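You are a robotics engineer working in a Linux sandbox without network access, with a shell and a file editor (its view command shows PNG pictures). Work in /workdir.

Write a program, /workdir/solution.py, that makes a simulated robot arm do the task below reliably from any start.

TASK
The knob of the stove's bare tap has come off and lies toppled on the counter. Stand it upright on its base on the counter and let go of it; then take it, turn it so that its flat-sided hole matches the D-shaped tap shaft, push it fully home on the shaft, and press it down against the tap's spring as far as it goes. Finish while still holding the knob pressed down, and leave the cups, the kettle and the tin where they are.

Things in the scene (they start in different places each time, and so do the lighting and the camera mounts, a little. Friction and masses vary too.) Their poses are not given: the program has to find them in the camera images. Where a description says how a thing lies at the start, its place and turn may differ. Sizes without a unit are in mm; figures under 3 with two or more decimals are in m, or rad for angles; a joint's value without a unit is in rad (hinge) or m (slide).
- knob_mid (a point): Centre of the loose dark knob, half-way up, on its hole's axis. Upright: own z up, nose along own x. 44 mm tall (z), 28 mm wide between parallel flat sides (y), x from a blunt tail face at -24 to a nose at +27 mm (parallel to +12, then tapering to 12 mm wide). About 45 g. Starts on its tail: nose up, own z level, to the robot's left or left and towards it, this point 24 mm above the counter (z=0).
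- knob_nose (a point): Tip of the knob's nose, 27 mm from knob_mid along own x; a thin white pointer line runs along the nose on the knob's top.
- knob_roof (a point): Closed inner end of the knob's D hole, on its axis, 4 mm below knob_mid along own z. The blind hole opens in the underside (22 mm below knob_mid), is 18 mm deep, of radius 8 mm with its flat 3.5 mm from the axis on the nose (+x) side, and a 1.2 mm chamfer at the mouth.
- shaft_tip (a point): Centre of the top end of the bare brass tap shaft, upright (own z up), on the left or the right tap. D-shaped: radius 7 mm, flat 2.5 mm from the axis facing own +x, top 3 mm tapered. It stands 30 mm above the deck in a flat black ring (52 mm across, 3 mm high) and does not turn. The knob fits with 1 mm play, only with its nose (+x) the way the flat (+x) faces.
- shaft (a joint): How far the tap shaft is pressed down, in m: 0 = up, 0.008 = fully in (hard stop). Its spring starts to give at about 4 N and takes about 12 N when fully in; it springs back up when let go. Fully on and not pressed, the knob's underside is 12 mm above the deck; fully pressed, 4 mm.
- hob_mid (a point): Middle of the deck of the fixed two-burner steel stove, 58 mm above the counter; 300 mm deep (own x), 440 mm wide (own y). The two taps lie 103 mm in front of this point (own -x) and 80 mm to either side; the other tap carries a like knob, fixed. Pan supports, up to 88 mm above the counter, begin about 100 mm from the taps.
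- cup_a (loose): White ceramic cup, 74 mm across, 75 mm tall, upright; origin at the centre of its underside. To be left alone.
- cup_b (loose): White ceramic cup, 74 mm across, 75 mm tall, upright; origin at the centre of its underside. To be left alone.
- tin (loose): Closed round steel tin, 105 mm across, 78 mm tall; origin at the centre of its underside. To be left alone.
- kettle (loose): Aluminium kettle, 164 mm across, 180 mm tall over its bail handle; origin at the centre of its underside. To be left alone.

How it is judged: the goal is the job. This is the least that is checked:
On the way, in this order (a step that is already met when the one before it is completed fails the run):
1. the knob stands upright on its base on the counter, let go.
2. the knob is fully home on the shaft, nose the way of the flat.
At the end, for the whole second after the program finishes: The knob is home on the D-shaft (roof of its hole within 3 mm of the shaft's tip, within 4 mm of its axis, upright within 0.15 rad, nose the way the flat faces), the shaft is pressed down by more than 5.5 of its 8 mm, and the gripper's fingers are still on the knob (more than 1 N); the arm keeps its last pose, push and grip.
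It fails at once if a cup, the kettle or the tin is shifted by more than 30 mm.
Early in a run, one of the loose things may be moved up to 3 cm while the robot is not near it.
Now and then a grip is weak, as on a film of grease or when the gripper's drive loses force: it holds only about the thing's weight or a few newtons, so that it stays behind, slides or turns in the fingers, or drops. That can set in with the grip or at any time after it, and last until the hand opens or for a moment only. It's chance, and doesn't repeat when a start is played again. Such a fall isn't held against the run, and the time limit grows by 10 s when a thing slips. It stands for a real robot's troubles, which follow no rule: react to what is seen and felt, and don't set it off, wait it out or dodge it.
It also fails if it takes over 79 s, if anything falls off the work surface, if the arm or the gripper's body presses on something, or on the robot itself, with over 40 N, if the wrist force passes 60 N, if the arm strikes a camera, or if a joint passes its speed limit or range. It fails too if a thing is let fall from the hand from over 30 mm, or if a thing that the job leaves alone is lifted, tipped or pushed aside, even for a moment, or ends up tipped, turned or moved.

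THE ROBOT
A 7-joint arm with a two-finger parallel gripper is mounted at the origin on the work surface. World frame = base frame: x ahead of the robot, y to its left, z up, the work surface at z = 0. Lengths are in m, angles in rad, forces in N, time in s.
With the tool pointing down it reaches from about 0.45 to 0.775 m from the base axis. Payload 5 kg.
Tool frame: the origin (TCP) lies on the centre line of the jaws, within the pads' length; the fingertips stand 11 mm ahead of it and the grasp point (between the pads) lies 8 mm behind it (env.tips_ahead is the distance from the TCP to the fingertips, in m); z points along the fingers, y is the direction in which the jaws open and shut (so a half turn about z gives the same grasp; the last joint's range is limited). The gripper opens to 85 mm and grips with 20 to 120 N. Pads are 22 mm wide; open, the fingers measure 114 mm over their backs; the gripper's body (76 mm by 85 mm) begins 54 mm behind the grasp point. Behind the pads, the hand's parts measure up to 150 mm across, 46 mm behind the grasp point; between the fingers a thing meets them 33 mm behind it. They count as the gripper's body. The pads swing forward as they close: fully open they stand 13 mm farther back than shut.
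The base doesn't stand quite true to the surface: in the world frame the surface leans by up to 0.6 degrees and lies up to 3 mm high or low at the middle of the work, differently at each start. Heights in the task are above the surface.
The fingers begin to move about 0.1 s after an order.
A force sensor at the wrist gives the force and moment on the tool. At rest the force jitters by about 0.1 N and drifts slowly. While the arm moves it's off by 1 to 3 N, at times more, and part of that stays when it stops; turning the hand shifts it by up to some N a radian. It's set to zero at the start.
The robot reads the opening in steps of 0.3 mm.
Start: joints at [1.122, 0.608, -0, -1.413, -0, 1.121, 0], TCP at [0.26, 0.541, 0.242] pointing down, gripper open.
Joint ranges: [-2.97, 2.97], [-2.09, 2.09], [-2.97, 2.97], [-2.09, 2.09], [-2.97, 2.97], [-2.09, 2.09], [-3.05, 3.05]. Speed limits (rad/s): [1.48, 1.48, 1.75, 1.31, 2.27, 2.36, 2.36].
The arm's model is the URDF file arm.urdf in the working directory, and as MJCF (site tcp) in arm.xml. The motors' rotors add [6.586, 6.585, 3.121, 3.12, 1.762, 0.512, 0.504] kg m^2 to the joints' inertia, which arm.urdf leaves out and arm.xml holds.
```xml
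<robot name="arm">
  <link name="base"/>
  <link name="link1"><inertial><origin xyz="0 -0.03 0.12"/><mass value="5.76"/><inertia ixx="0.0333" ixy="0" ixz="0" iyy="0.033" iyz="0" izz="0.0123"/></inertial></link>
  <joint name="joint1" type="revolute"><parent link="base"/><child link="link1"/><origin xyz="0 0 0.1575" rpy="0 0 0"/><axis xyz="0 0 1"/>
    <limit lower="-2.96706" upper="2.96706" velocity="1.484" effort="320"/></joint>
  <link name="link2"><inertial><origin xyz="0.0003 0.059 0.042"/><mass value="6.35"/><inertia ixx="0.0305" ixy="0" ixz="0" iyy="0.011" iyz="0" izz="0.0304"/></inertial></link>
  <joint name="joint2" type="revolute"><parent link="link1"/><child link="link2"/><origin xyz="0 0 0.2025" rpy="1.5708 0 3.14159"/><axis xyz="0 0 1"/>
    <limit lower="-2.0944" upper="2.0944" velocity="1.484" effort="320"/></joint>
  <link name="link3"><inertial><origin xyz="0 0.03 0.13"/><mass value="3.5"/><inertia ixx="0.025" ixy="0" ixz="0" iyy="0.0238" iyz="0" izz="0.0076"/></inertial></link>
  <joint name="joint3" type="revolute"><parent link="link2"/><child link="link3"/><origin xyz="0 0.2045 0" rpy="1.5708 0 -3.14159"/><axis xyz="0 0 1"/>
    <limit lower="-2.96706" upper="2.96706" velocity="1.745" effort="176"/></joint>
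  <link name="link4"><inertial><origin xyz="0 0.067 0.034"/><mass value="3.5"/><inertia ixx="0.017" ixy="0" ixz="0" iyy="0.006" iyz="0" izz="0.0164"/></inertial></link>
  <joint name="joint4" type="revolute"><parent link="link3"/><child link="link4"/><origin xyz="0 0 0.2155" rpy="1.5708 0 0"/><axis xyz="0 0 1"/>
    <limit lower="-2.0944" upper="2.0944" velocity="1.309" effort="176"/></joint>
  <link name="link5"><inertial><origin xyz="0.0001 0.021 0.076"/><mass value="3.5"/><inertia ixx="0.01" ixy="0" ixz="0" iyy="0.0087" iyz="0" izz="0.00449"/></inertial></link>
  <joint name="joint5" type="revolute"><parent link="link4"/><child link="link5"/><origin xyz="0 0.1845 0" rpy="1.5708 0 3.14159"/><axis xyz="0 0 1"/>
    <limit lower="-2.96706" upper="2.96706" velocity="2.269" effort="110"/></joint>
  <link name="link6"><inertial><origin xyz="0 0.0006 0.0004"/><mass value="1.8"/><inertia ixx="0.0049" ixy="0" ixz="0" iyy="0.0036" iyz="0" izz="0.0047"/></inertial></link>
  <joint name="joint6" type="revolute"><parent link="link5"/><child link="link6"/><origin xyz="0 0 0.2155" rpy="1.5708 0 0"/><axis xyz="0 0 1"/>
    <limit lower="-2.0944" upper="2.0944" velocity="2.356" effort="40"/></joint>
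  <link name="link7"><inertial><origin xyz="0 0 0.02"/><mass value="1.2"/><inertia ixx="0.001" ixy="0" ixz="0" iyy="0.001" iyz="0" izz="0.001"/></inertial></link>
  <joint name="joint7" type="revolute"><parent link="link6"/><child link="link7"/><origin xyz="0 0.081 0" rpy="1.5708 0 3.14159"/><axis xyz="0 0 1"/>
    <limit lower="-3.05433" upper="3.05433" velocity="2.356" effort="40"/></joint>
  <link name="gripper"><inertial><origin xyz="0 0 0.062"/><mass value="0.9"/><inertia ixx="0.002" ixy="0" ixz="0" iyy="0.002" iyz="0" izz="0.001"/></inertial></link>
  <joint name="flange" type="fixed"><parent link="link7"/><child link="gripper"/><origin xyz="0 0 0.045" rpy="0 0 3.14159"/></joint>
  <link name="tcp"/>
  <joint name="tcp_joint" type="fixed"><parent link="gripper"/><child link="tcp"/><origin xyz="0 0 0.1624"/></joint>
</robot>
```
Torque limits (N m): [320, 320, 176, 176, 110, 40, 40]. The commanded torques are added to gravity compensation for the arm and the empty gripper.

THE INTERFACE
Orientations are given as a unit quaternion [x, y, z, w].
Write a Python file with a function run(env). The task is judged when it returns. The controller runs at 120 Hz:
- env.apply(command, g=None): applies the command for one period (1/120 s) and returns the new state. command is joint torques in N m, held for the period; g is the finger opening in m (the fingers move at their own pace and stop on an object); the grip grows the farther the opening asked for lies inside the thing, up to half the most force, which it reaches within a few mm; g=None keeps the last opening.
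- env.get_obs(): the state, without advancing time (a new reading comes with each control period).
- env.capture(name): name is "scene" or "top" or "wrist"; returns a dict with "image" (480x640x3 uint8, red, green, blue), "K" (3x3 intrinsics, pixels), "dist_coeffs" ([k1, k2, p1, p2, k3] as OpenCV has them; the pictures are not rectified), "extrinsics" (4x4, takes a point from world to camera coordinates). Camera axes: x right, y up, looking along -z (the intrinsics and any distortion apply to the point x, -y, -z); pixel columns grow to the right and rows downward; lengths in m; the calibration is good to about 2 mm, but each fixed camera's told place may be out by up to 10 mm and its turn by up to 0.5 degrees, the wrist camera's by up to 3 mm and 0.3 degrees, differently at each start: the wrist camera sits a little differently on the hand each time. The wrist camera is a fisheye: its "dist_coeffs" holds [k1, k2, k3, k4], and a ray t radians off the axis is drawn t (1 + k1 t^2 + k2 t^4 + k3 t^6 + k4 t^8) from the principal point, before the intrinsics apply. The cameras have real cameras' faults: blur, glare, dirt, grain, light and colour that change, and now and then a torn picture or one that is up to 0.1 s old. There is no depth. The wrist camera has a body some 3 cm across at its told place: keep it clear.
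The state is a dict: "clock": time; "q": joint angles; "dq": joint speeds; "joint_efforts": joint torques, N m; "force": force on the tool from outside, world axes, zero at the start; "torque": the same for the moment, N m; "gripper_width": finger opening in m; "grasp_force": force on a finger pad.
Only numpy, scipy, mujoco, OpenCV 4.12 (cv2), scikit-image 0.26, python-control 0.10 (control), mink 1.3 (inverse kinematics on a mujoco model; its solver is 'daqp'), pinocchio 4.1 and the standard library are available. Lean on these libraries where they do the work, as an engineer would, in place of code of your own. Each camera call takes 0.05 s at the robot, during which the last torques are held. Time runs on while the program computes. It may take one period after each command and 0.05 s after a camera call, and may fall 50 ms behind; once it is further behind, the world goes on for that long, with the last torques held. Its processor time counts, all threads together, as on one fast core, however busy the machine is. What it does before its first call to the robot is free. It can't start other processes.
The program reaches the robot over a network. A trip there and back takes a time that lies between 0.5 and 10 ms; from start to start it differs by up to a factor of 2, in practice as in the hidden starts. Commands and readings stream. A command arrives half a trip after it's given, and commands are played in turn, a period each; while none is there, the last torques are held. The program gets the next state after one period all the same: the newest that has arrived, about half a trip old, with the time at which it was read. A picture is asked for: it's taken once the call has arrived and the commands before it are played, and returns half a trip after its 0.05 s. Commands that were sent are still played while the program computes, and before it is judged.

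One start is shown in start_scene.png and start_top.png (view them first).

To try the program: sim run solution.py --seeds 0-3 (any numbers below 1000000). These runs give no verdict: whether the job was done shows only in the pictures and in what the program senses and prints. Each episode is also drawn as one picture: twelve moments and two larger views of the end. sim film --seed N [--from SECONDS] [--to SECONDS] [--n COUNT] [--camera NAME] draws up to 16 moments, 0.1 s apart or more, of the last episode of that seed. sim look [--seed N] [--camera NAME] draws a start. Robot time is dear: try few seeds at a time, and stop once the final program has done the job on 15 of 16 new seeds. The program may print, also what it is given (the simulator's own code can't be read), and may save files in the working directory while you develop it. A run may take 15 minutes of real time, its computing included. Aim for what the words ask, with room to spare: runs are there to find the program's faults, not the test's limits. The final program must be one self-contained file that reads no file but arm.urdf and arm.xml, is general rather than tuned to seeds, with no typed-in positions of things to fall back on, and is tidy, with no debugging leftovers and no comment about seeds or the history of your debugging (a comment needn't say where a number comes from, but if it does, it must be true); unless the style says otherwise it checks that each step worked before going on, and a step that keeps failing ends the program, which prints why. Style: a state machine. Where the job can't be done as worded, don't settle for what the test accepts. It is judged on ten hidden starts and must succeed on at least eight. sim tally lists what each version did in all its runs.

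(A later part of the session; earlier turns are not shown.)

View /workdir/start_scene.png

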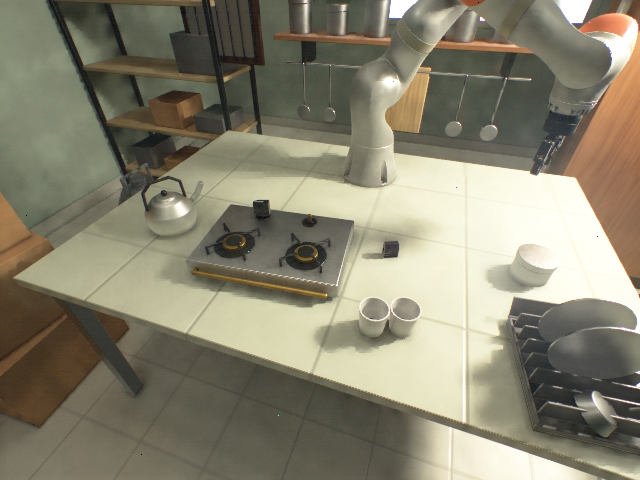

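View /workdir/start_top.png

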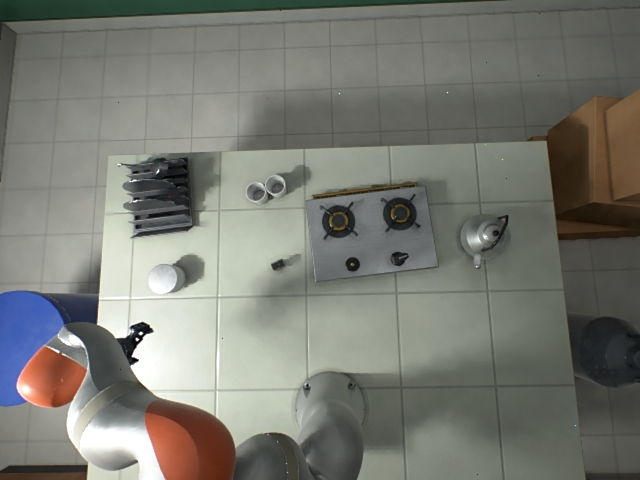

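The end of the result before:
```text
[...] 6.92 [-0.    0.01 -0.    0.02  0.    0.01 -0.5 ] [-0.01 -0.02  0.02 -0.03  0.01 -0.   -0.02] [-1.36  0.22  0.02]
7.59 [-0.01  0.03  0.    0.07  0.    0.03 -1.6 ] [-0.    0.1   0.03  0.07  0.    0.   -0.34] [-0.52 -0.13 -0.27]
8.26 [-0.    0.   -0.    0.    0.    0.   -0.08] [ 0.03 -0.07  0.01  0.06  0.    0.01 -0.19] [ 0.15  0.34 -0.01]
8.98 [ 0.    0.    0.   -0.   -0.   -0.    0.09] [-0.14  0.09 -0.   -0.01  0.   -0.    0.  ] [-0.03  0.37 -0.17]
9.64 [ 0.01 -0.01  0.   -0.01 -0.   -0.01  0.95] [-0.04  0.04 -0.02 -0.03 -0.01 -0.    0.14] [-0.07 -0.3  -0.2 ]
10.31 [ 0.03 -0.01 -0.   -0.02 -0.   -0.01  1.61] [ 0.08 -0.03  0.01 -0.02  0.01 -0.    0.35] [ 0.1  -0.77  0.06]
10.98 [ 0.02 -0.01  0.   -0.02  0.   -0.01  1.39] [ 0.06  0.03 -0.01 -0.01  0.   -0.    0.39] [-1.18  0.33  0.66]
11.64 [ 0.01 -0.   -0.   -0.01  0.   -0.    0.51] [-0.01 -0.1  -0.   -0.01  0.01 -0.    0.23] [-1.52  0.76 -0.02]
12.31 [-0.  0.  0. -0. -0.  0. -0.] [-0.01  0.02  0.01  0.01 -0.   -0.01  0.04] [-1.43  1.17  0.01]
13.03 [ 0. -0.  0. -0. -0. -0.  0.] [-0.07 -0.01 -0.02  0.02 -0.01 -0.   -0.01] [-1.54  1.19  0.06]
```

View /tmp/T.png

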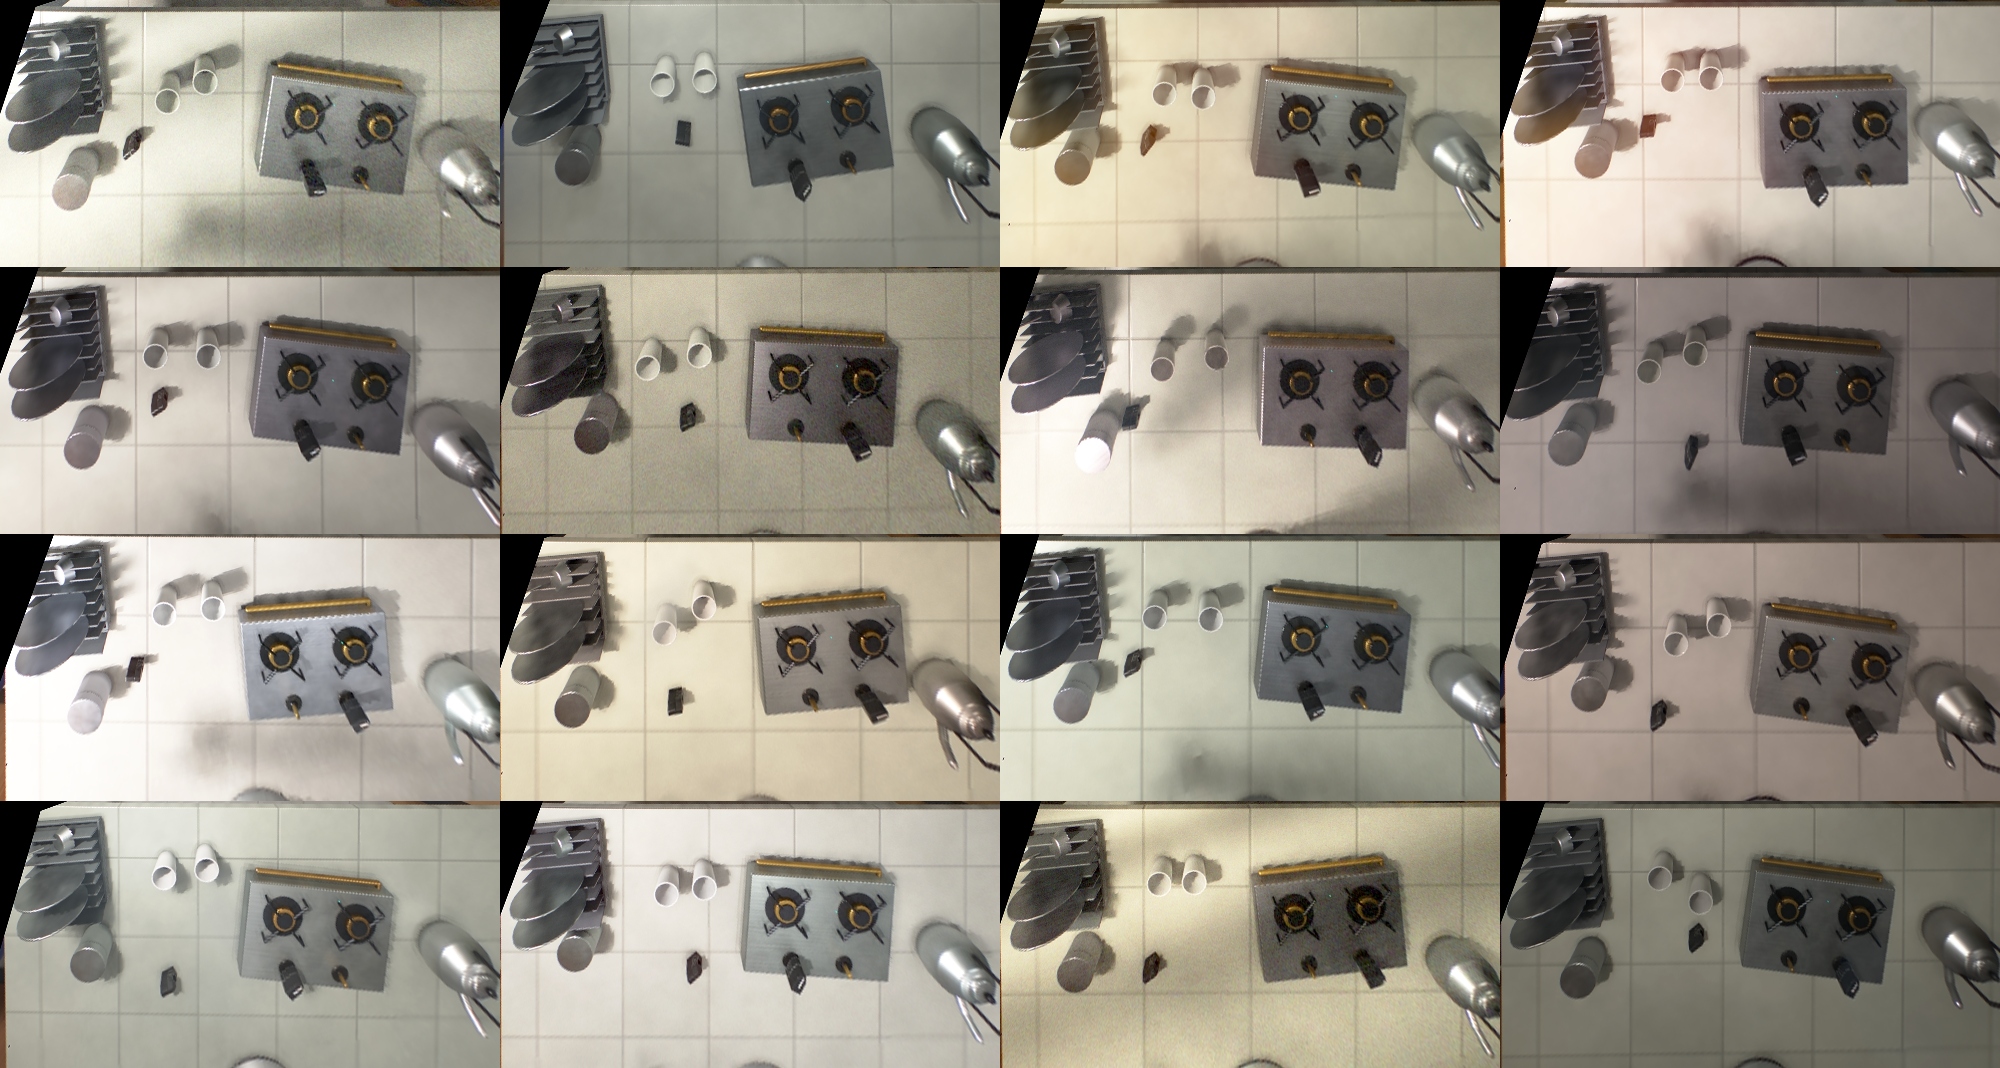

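```bash
cd /workdir; cat > vis.py <<'E'
import cv2
import numpy as np
from scipy.spatial.transform import Rotation

cv2.setNumThreads(1)
X, Y, Z = np.eye(3)

DECK_HEIGHT, DECK_HALF = 0.058, np.array([0.150, 0.220])
TAPS = np.array([[-0.103, 0.080], [-0.103, -0.080]])
BURNERS, BURNER_RADIUS = np.array([[0.055, 0.112], [0.055, -0.112]]), 0.060
CUP, TIN, KETTLE = (0.037, 0.075), (0.0525, 0.078), (0.082, 0.180)

def unit(v):
    return v / np.linalg.norm(v, axis=-1, keepdims=True)

def turn(angle, axis=Z):
    return Rotation.from_rotvec(angle * np.asarray(axis)).as_matrix()

def circle(radius, n=48):
    a = np.linspace(0, 2 * np.pi, n, endpoint=False)
    return radius * np.c_[np.cos(a), np.sin(a)]

def level(xy, z):
    return np.concatenate([xy, np.full(np.shape(xy)[:-1] + (1,), z)], -1)

class Grid:
    """A square raster on a level plane; rows follow world x and columns world y."""

    def __init__(self, centre, half, step):
        self.step, n = step, int(round(half / step))
        self.origin = np.asarray(centre[:2]) - n * step
        self.xy = self.origin + step * np.moveaxis(np.mgrid[:2 * n + 1, :2 * n + 1], 0, -1)

    def peak(self, score):
        cell = np.unravel_index(np.argmax(score), score.shape)
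        return score[cell], self.xy[cell]

    def read(self, raster, xy):
        cell = np.clip(np.rint((xy - self.origin) / self.step).astype(int), 0, len(raster) - 1)
        return raster[cell[..., 0], cell[..., 1]]

    def distance(self, xy):
        return np.linalg.norm(self.xy - xy[:2], axis=-1)


class View:
    """A picture, scaled to a common brightness, and the camera that took it."""

    def __init__(self, shot, fisheye=False):
        self.K, self.dist, self.fisheye = np.array(shot["K"]), np.array(shot["dist_coeffs"]), fisheye
        pose = np.linalg.inv(shot["extrinsics"])
        self.eye, self.axes = pose[:3, 3], pose[:3, :3] * [1, -1, -1]
        rgb = shot["image"].astype(np.float32)
        self.rgb = rgb / max(np.percentile(rgb[::8, ::8].mean(2), 75), 1.0)
        self.grey = cv2.GaussianBlur(cv2.transform(self.rgb, np.full((1, 3), 1 / 3)), (0, 0), 0.7)

    def project(self, points):
        p = (points - self.eye) @ self.axes
        xy = p[..., :2] / np.maximum(p[..., 2:], 1e-3)
        r2 = (xy ** 2).sum(-1, keepdims=True) + 1e-12
        if self.fisheye:
            t = np.arctan(np.sqrt(r2))
            xy = xy * t * np.polyval([*self.dist[3::-1], 1], t * t) / np.sqrt(r2)
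        else:
            k1, k2, p1, p2, k3 = self.dist
            xy = (xy * (np.polyval([k3, k2, k1, 1], r2) + 2 * (xy @ [p2, p1])[..., None])
                  + r2 * [p2, p1])
        return xy * self.K.diagonal()[:2] + self.K[:2, 2]

    def sample(self, pixels, image=None):
        return cv2.remap(self.grey if image is None else image, pixels.astype(np.float32), None,
                         cv2.INTER_LINEAR, borderMode=cv2.BORDER_REPLICATE)

    def plan(self, grid, z, image=None):
        """The picture as it falls on the level plane at height z."""
        return self.sample(self.project(level(grid.xy, z)), image)


def edge_field(image, blur=1.0, soft=0.04, signed=True):
    """Edge directions, of a length that saturates with contrast; unsigned ones at twice their angle."""
    image = cv2.GaussianBlur(np.log(image + 0.15), (0, 0), blur)
    gx, gy = np.gradient(image)
    size = np.hypot(gx, gy) + 1e-9
    if not signed:
        gx, gy = (gx * gx - gy * gy) / size, 2 * gx * gy / size
    return np.dstack([gx, gy]) / (size + soft)[..., None]


def along(polygon, spacing):
    """Evenly spaced points on a closed polygon, and the direction of the side that each lies on."""
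    sides = np.roll(polygon, -1, 0) - polygon
    lengths = np.linalg.norm(sides, axis=1)
    ends = np.cumsum(lengths)
    s = np.arange(spacing / 2, ends[-1], spacing)
    i = np.searchsorted(ends, s)
    directions = sides[i] / lengths[i, None]
    return polygon[i] + directions * (s - ends[i] + lengths[i])[:, None], directions


def outline_score(field, grid, polygons, signed=True):
    """For each cell, how well anticlockwise outlines placed there fit the edges (dark inside if signed)."""
    points, directions = map(np.vstack, zip(*(along(p / grid.step, 0.7) for p in polygons)))
    nx, ny = directions[:, 1], -directions[:, 0]
    normals = np.c_[nx, ny] if signed else np.c_[nx * nx - ny * ny, 2 * nx * ny]
    cells = np.rint(points).astype(int)
    n = int(np.abs(cells).max())
    template = np.zeros((2 * n + 1, 2 * n + 1, 2), np.float32)
    np.add.at(template, tuple((cells + n).T), normals / len(cells))
    padded = cv2.copyMakeBorder(field.astype(np.float32), n, n, n, n, cv2.BORDER_CONSTANT)
    return cv2.matchTemplate(padded, template, cv2.TM_CCORR)


def disc(radius):
    n = 2 * int(round(radius)) + 1
    return cv2.getStructuringElement(cv2.MORPH_ELLIPSE, (n, n))

BENCH = Grid((0.55, 0.0), 0.8, 0.005)

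def find_stove(view, tick):
    field = edge_field(view.plan(BENCH, DECK_HEIGHT))
    deck = DECK_HALF * [[1, 1], [-1, 1], [-1, -1], [1, -1]]
    shapes = [deck] + [b + circle(BURNER_RADIUS) for b in BURNERS] + [t + circle(0.026) for t in TAPS]
    def fit(yaw):
        tick()
        return BENCH.peak(outline_score(field, BENCH, [s @ turn(yaw)[:2, :2].T for s in shapes])) + (yaw,)
    best = max(map(fit, np.arange(-0.8, 0.81, 0.05)), key=lambda f: f[0])
    return max(map(fit, best[2] + np.arange(-0.03, 0.031, 0.01)), key=lambda f: f[0])

def rim_score(views, radius, height):
    scores = [outline_score(edge_field(v.plan(BENCH, height), 0.8, 0.02, False), BENCH, [circle(radius)], False) for v in views]
    return scores[0] + cv2.dilate(scores[1], disc(5))

def blob_score(view, z):
    image = cv2.GaussianBlur(np.log(view.plan(BENCH, z) + 0.1), (0, 0), 1.3)
    ring = [np.roll(image, np.rint(o).astype(int), (0, 1)) for o in circle(0.055 / BENCH.step, 12)]
    return np.sort(ring, 0)[3] - image
E
cat > /tmp/t1.py <<'E'
import sys;sys.path.insert(0,'/workdir')
from vis import *
import pickle,time
T=[]
for s in range(16):
    d=pickle.load(open(f'data/s{s}.pkl','rb'));V=[View(d[0]),View(d[1])]
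    t=time.time();st=find_stove(V[0],lambda:0);t=time.time()-t;s2=find_stove(V[1],lambda:0)
    im=(V[0].plan(BENCH,0.058,V[0].rgb)*170).clip(0,255).astype('u1');im=cv2.resize(im,None,fx=2,fy=2)
    px=lambda xy:(((xy-BENCH.origin)/BENCH.step*2+0.5)[...,::-1]).round().astype(np.int32)
    R=turn(st[2])[:2,:2]
    for p in [DECK_HALF*[[1,1],[-1,1],[-1,-1],[1,-1]]]+[b + circle(BURNER_RADIUS) for b in BURNERS] + [t + circle(0.026) for t in TAPS]: cv2.polylines(im,[px(p@R.T+st[1])],True,(0,255,0))
    off=(np.abs((BENCH.xy-st[1])@R)>DECK_HALF+0.02).any(-1)&(BENCH.distance(np.zeros(2))>0.3)
    msg=f'{s} {t:.2f} {st[0]:.2f} {s2[0]:.2f} {(s2[1]-st[1])*1e3} {st[2]:.2f} {s2[2]:.2f}'
    for (r,h),n in((CUP,3),(TIN,2)):
        sc=rim_score(V,r,h)*off;msg+=' |'
        for i in range(n):
            v,xy=BENCH.peak(sc);sc[BENCH.distance(xy)<1.6*r]=0;msg+=f' {v:.2f}'
            if i<n-1: cv2.polylines(im,[px(xy+circle(r))],True,(255,0,0))
    sc=np.minimum(blob_score(V[0],.024),cv2.dilate(blob_score(V[1],.024),disc(4)))*off*(BENCH.distance(np.zeros(2))<0.82);msg+=' |'
    for i in range(3):
        v,xy=BENCH.peak(sc);sc[BENCH.distance(xy)<0.06]=0;msg+=f' {v:.2f}';cv2.putText(im,str(i),px(xy),0,0.6,(0,255,255),2)
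    print(msg);T.append(im[::-1,::-1][120:480,:])
cv2.imwrite(f'/tmp/T.png',np.vstack([np.hstack(T[i:i+3]) for i in range(0,15,3)])[...,::-1])
E
python /tmp/t1.py
```

View /tmp/T.png

```text
0 0.32 0.38 0.44 [-45.   0.] -0.13 -0.15 | 1.07 1.04 0.83 | 1.42 0.93 | 0.40 0.40 0.34
1 0.31 0.45 0.59 [ 25. -10.] 0.14 0.13 | 1.22 1.09 1.05 | 1.30 0.71 | 0.86 0.48 0.38
2 0.33 0.58 0.45 [10. 25.] -0.09 -0.11 | 1.07 1.05 0.99 | 1.56 0.83 | 0.96 0.48 0.40
3 0.32 0.49 0.47 [20. 30.] 0.03 0.03 | 1.10 0.98 0.92 | 1.36 0.94 | 0.80 0.46 0.45
4 0.31 0.55 0.49 [-15.  -5.] -0.13 -0.12 | 1.10 1.07 0.92 | 1.53 0.91 | 1.00 0.51 0.40
5 0.31 0.44 0.47 [-10.  10.] -0.09 -0.06 | 1.19 1.16 0.88 | 1.49 0.83 | 0.85 0.46 0.42
6 0.31 0.52 0.54 [-15.   0.] -0.01 -0.03 | 1.29 1.27 1.10 | 0.97 0.93 | 0.69 0.46 0.38
7 0.31 0.56 0.42 [-10.   5.] -0.08 -0.10 | 1.08 1.02 0.90 | 1.48 1.04 | 1.13 0.45 0.42
8 0.30 0.47 0.41 [-15.  10.] 0.10 0.08 | 1.10 0.99 0.89 | 1.46 1.04 | 0.98 0.50 0.33
9 0.32 0.45 0.42 [-25.  15.] 0.06 0.09 | 1.24 1.13 0.83 | 1.31 0.83 | 1.01 0.55 0.44
10 0.31 0.56 0.41 [0. 5.] -0.11 -0.12 | 1.07 0.98 0.84 | 1.43 0.96 | 1.06 0.42 0.38
11 0.31 0.37 0.37 [0. 0.] -0.13 -0.15 | 1.13 1.07 0.83 | 1.23 0.97 | 0.57 0.39 0.39
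12 0.32 0.33 0.39 [20. 15.] -0.11 -0.11 | 1.18 1.16 0.93 | 1.32 0.93 | 0.70 0.57 0.41
13 0.32 0.40 0.41 [-25.  10.] -0.07 -0.05 | 1.26 1.07 0.99 | 1.60 0.85 | 0.80 0.56 0.39
14 0.32 0.41 0.56 [-15.   5.] 0.10 0.12 | 1.24 1.09 0.90 | 1.20 0.85 | 1.02 0.55 0.41
15 0.31 0.35 0.48 [65. 35.] -0.13 -0.13 | 1.32 1.14 0.86 | 1.31 0.80 | 1.15 0.47 0.43
```

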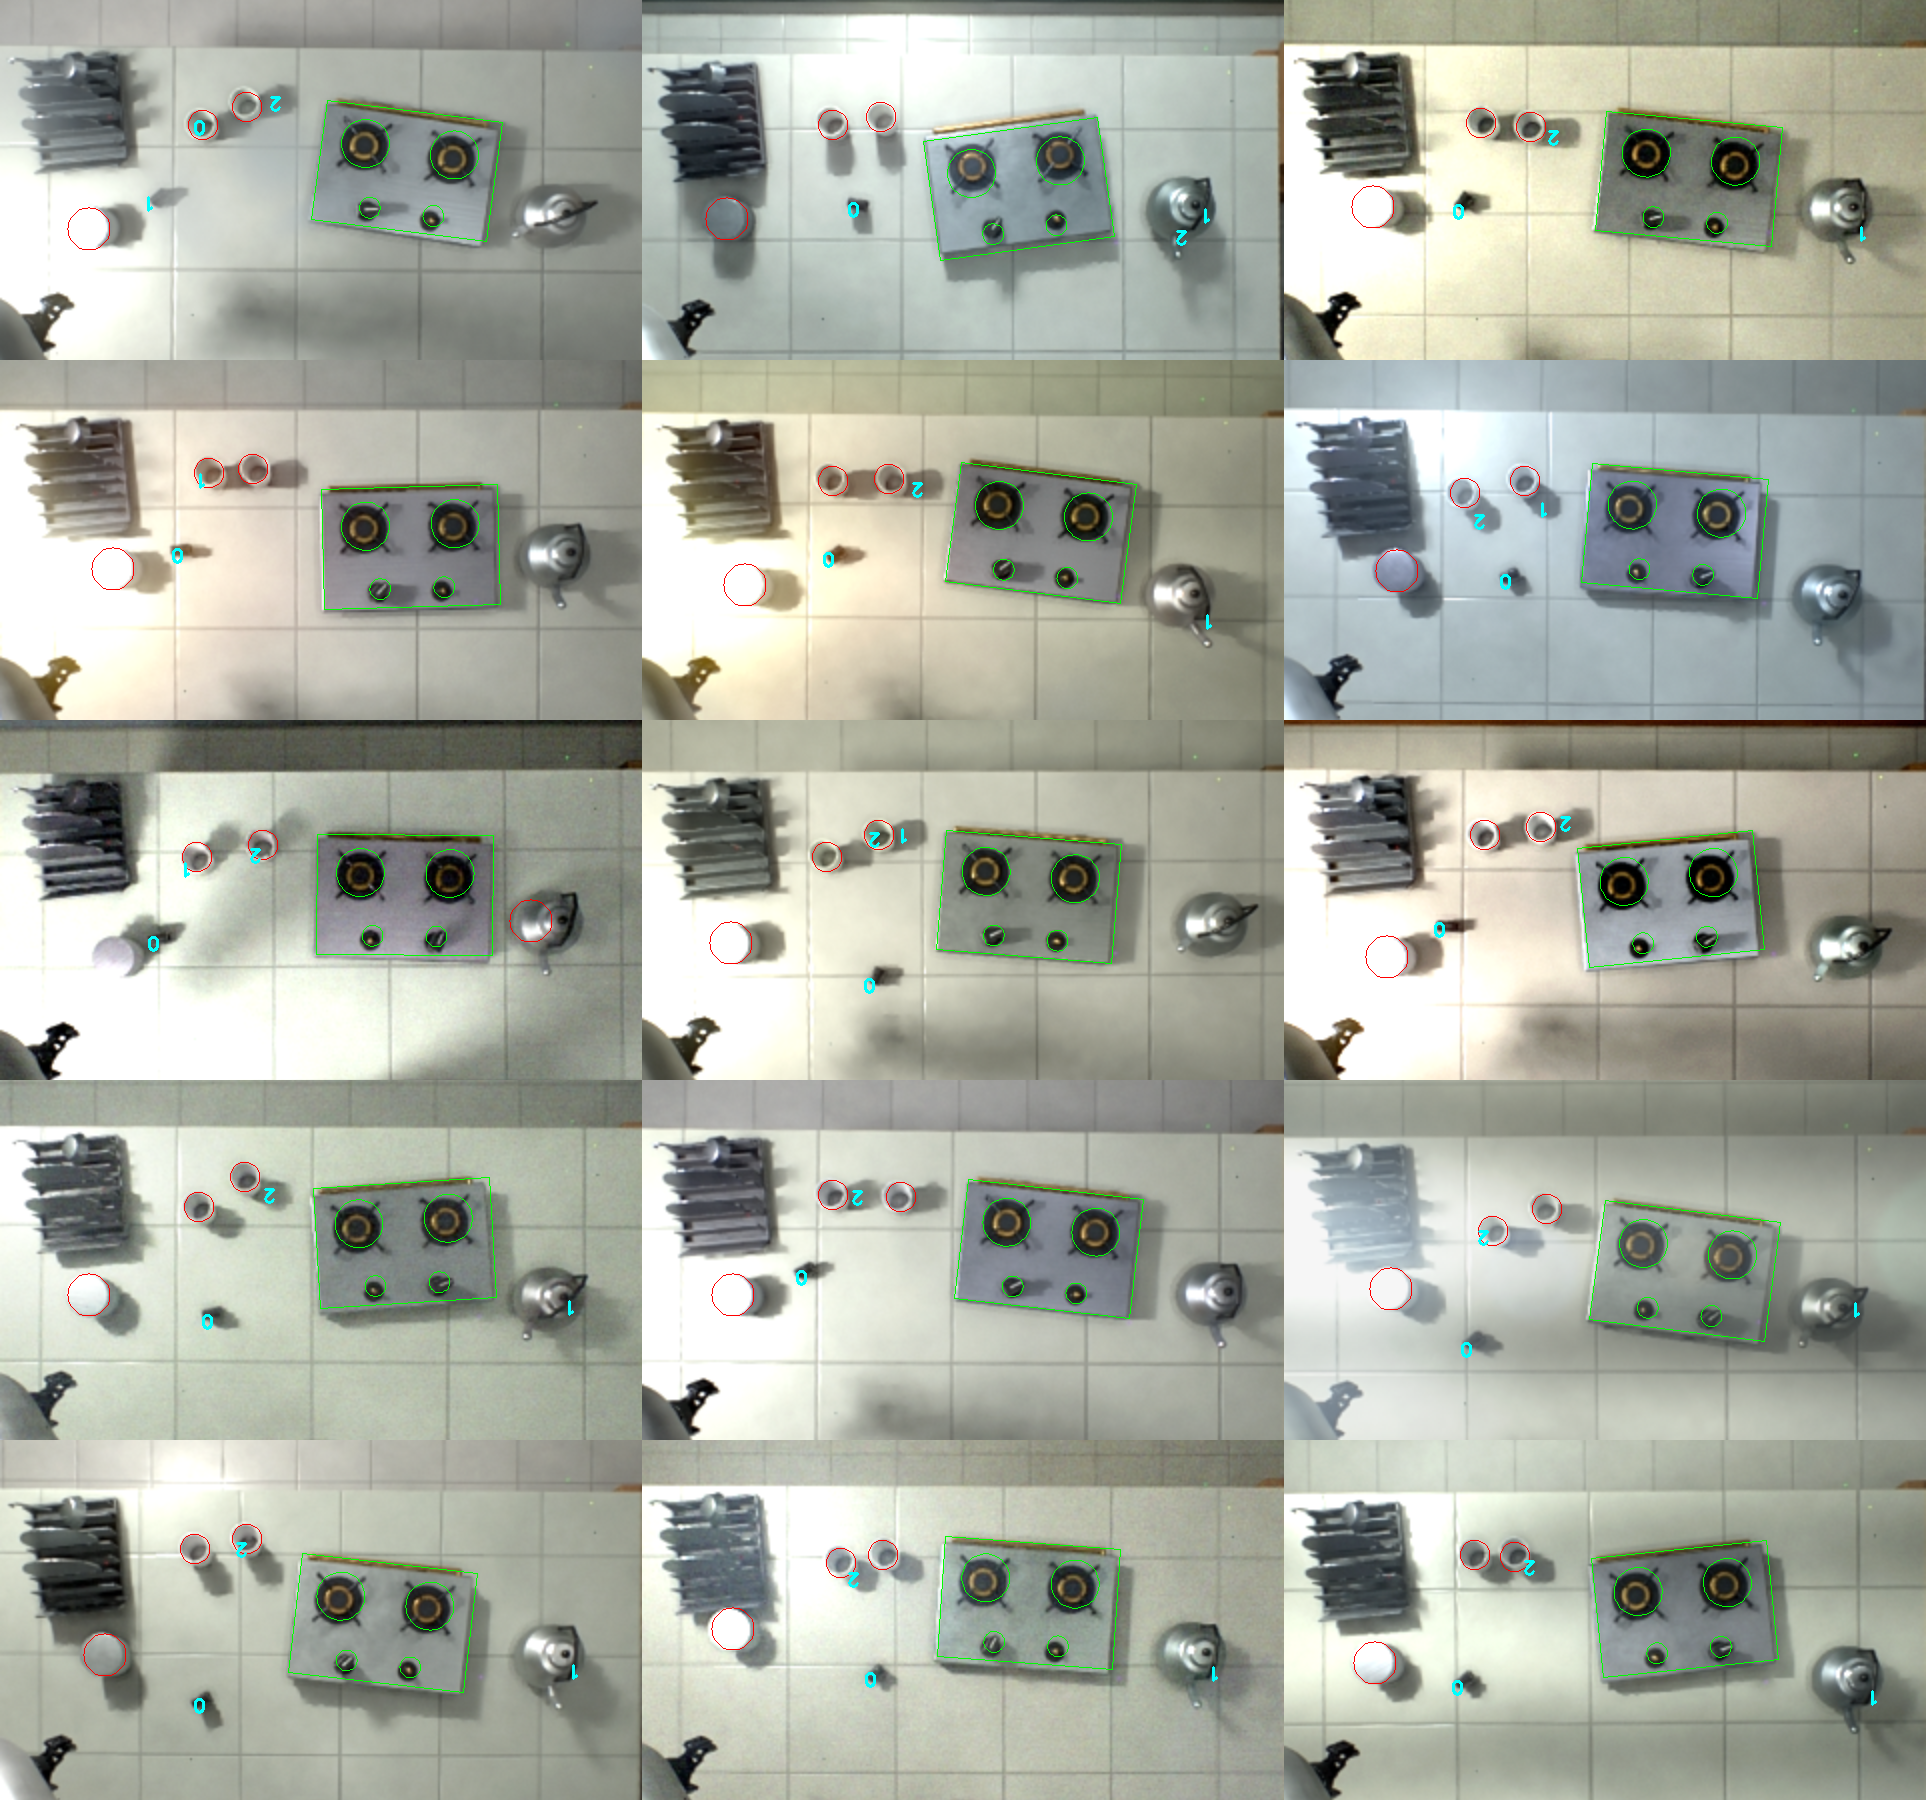

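```bash
cd /workdir; python - <<'E'
s=open('vis.py').read()
s=s[:s.index('BENCH = Grid')]+'''
BENCH = Grid((0.55, 0.0), 0.8, 0.005)


def find_stove(view, tick):
    """Middle and heading of the deck, from the dark discs of the burners and taps."""
    shapes = [b + circle(BURNER_RADIUS) for b in BURNERS] + [t + circle(0.026) for t in TAPS]

    def best_fit(grid, yaws):
        field, fits = edge_field(view.plan(grid, DECK_HEIGHT + 0.003), 0.004 / grid.step, 8 * grid.step), []
        for yaw in yaws:
            tick()
            fits.append(grid.peak(outline_score(field, grid, [s @ turn(yaw)[:2, :2].T for s in shapes])) + (yaw,))
        return max(fits, key=lambda fit: fit[0])

    _, middle, yaw = best_fit(Grid(BENCH.xy.mean((0, 1)), 0.6, 0.006), np.arange(-0.8, 0.81, 0.06))
    return best_fit(Grid(middle, 0.25, 0.0025), yaw + np.arange(-0.045, 0.046, 0.015))

def rim_score(views, radius, height):
    scores = [outline_score(edge_field(v.plan(BENCH, height), 0.8, 0.02, False), BENCH, [circle(radius)], False) for v in views]
    return scores[0] + cv2.dilate(scores[1], disc(4))

def blob_score(view, z):
    image = cv2.GaussianBlur(np.log(view.plan(BENCH, z) + 0.1), (0, 0), 1.3)
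    ring = [np.roll(image, np.rint(o).astype(int), (0, 1)) for o in circle(0.055 / BENCH.step, 12)]
    return np.sort(ring, 0)[3] - image
def clutter(view):
    f=edge_field(view.plan(BENCH,0.06),1.0,0.04)
    busy=cv2.blur(np.linalg.norm(f,axis=-1),(21,21))
    return busy
'''
open('vis.py','w').write(s)
t=open('/tmp/t1.py').read()
t=t.replace("    im=(V","    V[1].eye=V[1].eye+level(st[1]-s2[1],0)\n    im=(V").replace("(TIN,2)","(TIN,3)")
t=t.replace("sc=np.minimum(blob_score(V[0],.024),cv2.dilate(blob_score(V[1],.024),disc(4)))*off","b0,b1=blob_score(V[0],.024).clip(0),cv2.dilate(blob_score(V[1],.024),disc(4)).clip(0);sc=np.sqrt(b0*b1)*off")
t=t.replace("    print(msg)","""    cl=np.minimum(clutter(V[0]),9)
    for th,col in((0.3,(255,0,255)),(0.4,(0,0,255))): cv2.drawContours(im,cv2.findContours(cv2.resize((cl>th).astype('u1'),None,fx=2,fy=2),1,1)[0],-1,col)
    tp=TAPS@R.T+st[1]; dk=[]
    for q in tp:
        P=np.concatenate([level(q+circle(0.012,12),z) for z in (0.095,0.105)])[None]; dk.append(V[1].sample(V[1].project(P)).mean())
    br=[]
    for q in tp:
        g=Grid(q,0.015,0.002); c=[v.plan(g,0.08,v.rgb) for v in V]; br.append([np.max((a[...,0]-a[...,2])/(a.sum(-1)+.3))-np.median((a[...,0]-a[...,2])/(a.sum(-1)+.3)) for a in c])
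    msg+=f' {np.round(dk,2)} {np.round(br,2).tolist()}'[:14]+str(np.round(np.array(br,float),2).tolist())
    print(msg)""")
open('/tmp/t1.py','w').write(t)
E
sed -i 's/BURNERS, BURNER_RADIUS = .*/BURNERS, BURNER_RADIUS = np.array([[0.055, 0.110], [0.055, -0.110]]), 0.060/' vis.py; python /tmp/t1.py
```

View /tmp/T.png

```text
0 0.17 0.85 0.77 [-19.  -6.] -0.15 -0.15 | 1.07 1.05 0.82 | 1.48 0.93 0.83 | 0.69 0.45 0.43 [0.29 0.73] [[[0.03, 0.11], [0.19, 0.26]]
1 0.18 0.83 0.75 [24.  -9.5] 0.13 0.13 | 1.18 1.11 1.05 | 1.30 0.73 0.70 | 0.97 0.61 0.45 [0.37 0.99] [[[0.03, 0.01], [0.19, 0.17]]
2 0.17 0.88 0.77 [-1.  14.5] -0.12 -0.11 | 1.08 1.06 0.93 | 1.55 0.84 0.80 | 1.24 0.46 0.45 [0.32 1.02] [[[0.1, 0.03], [0.22, 0.19]]
3 0.16 0.86 0.76 [ 9.5 12. ] 0.03 0.03 | 1.12 0.98 0.95 | 1.36 0.95 0.93 | 0.83 0.45 0.44 [0.42 1.04] [[[0.02, 0.02], [0.24, 0.19]]
4 0.18 0.86 0.77 [-2.5 -7. ] -0.12 -0.12 | 1.08 1.07 0.92 | 1.51 0.92 0.78 | 1.04 0.60 0.45 [0.3  0.86] [[[0.06, 0.04], [0.24, 0.16]]
5 0.17 0.82 0.80 [ 6. -5.] -0.06 -0.05 | 1.17 1.17 0.88 | 1.49 0.83 0.82 | 0.94 0.49 0.49 [0.92 0.28] [[[0.16, 0.23], [0.05, 0.13]]
6 0.18 0.88 0.81 [6.  3.5] -0.02 -0.02 | 1.29 1.27 1.11 | 0.96 0.93 0.82 | 0.79 0.53 0.46 [1.22 0.35] [[[0.21, 0.19], [0.04, 0.04]]
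7 0.17 0.85 0.79 [-7.   8.5] -0.08 -0.08 | 1.06 0.99 0.90 | 1.45 1.03 0.86 | 1.16 0.44 0.40 [0.26 0.94] [[[0.03, 0.02], [0.24, 0.17]]
8 0.17 0.90 0.81 [12.   8.5] 0.09 0.09 | 1.10 1.00 0.84 | 1.42 1.04 0.79 | 1.16 0.40 0.40 [0.86 0.34] [[[0.26, 0.15], [0.08, 0.03]]
9 0.17 0.84 0.80 [-7.   3.5] 0.09 0.09 | 1.25 1.11 0.81 | 1.29 0.81 0.76 | 1.08 0.56 0.47 [1.01 0.27] [[[0.14, 0.16], [0.05, 0.05]]
10 0.17 0.83 0.77 [7.5 9.5] -0.11 -0.11 | 1.09 0.96 0.81 | 1.44 0.96 0.89 | 1.12 0.42 0.40 [0.28 0.95] [[[0.02, 0.01], [0.19, 0.17]]
11 0.17 0.79 0.82 [ 9.5 -6. ] -0.14 -0.14 | 1.13 1.06 0.83 | 1.24 0.98 0.82 | 0.87 0.39 0.37 [0.98 0.3 ] [[[0.1, 0.23], [0.02, 0.05]]
12 0.17 0.86 0.76 [11.  -2.5] -0.09 -0.11 | 1.22 1.18 0.92 | 1.34 0.92 0.83 | 0.90 0.63 0.44 [0.47 0.88] [[[0.02, 0.01], [0.18, 0.15]]
13 0.18 0.85 0.78 [-9.5 -2.5] -0.06 -0.08 | 1.24 1.06 0.99 | 1.60 0.83 0.71 | 0.93 0.57 0.44 [0.41 0.99] [[[0.02, 0.01], [0.16, 0.16]]
14 0.17 0.84 0.80 [ 6.  -2.5] 0.12 0.12 | 1.20 1.11 0.90 | 1.23 0.85 0.75 | 1.17 0.63 0.45 [1.07 0.27] [[[0.15, 0.19], [0.02, 0.16]]
15 0.16 0.86 0.76 [9.5 3.5] -0.12 -0.14 | 1.32 1.14 0.85 | 1.31 0.80 0.79 | 1.18 0.47 0.47 [1.03 0.41] [[[0.16, 0.19], [0.03, 0.02]]
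```

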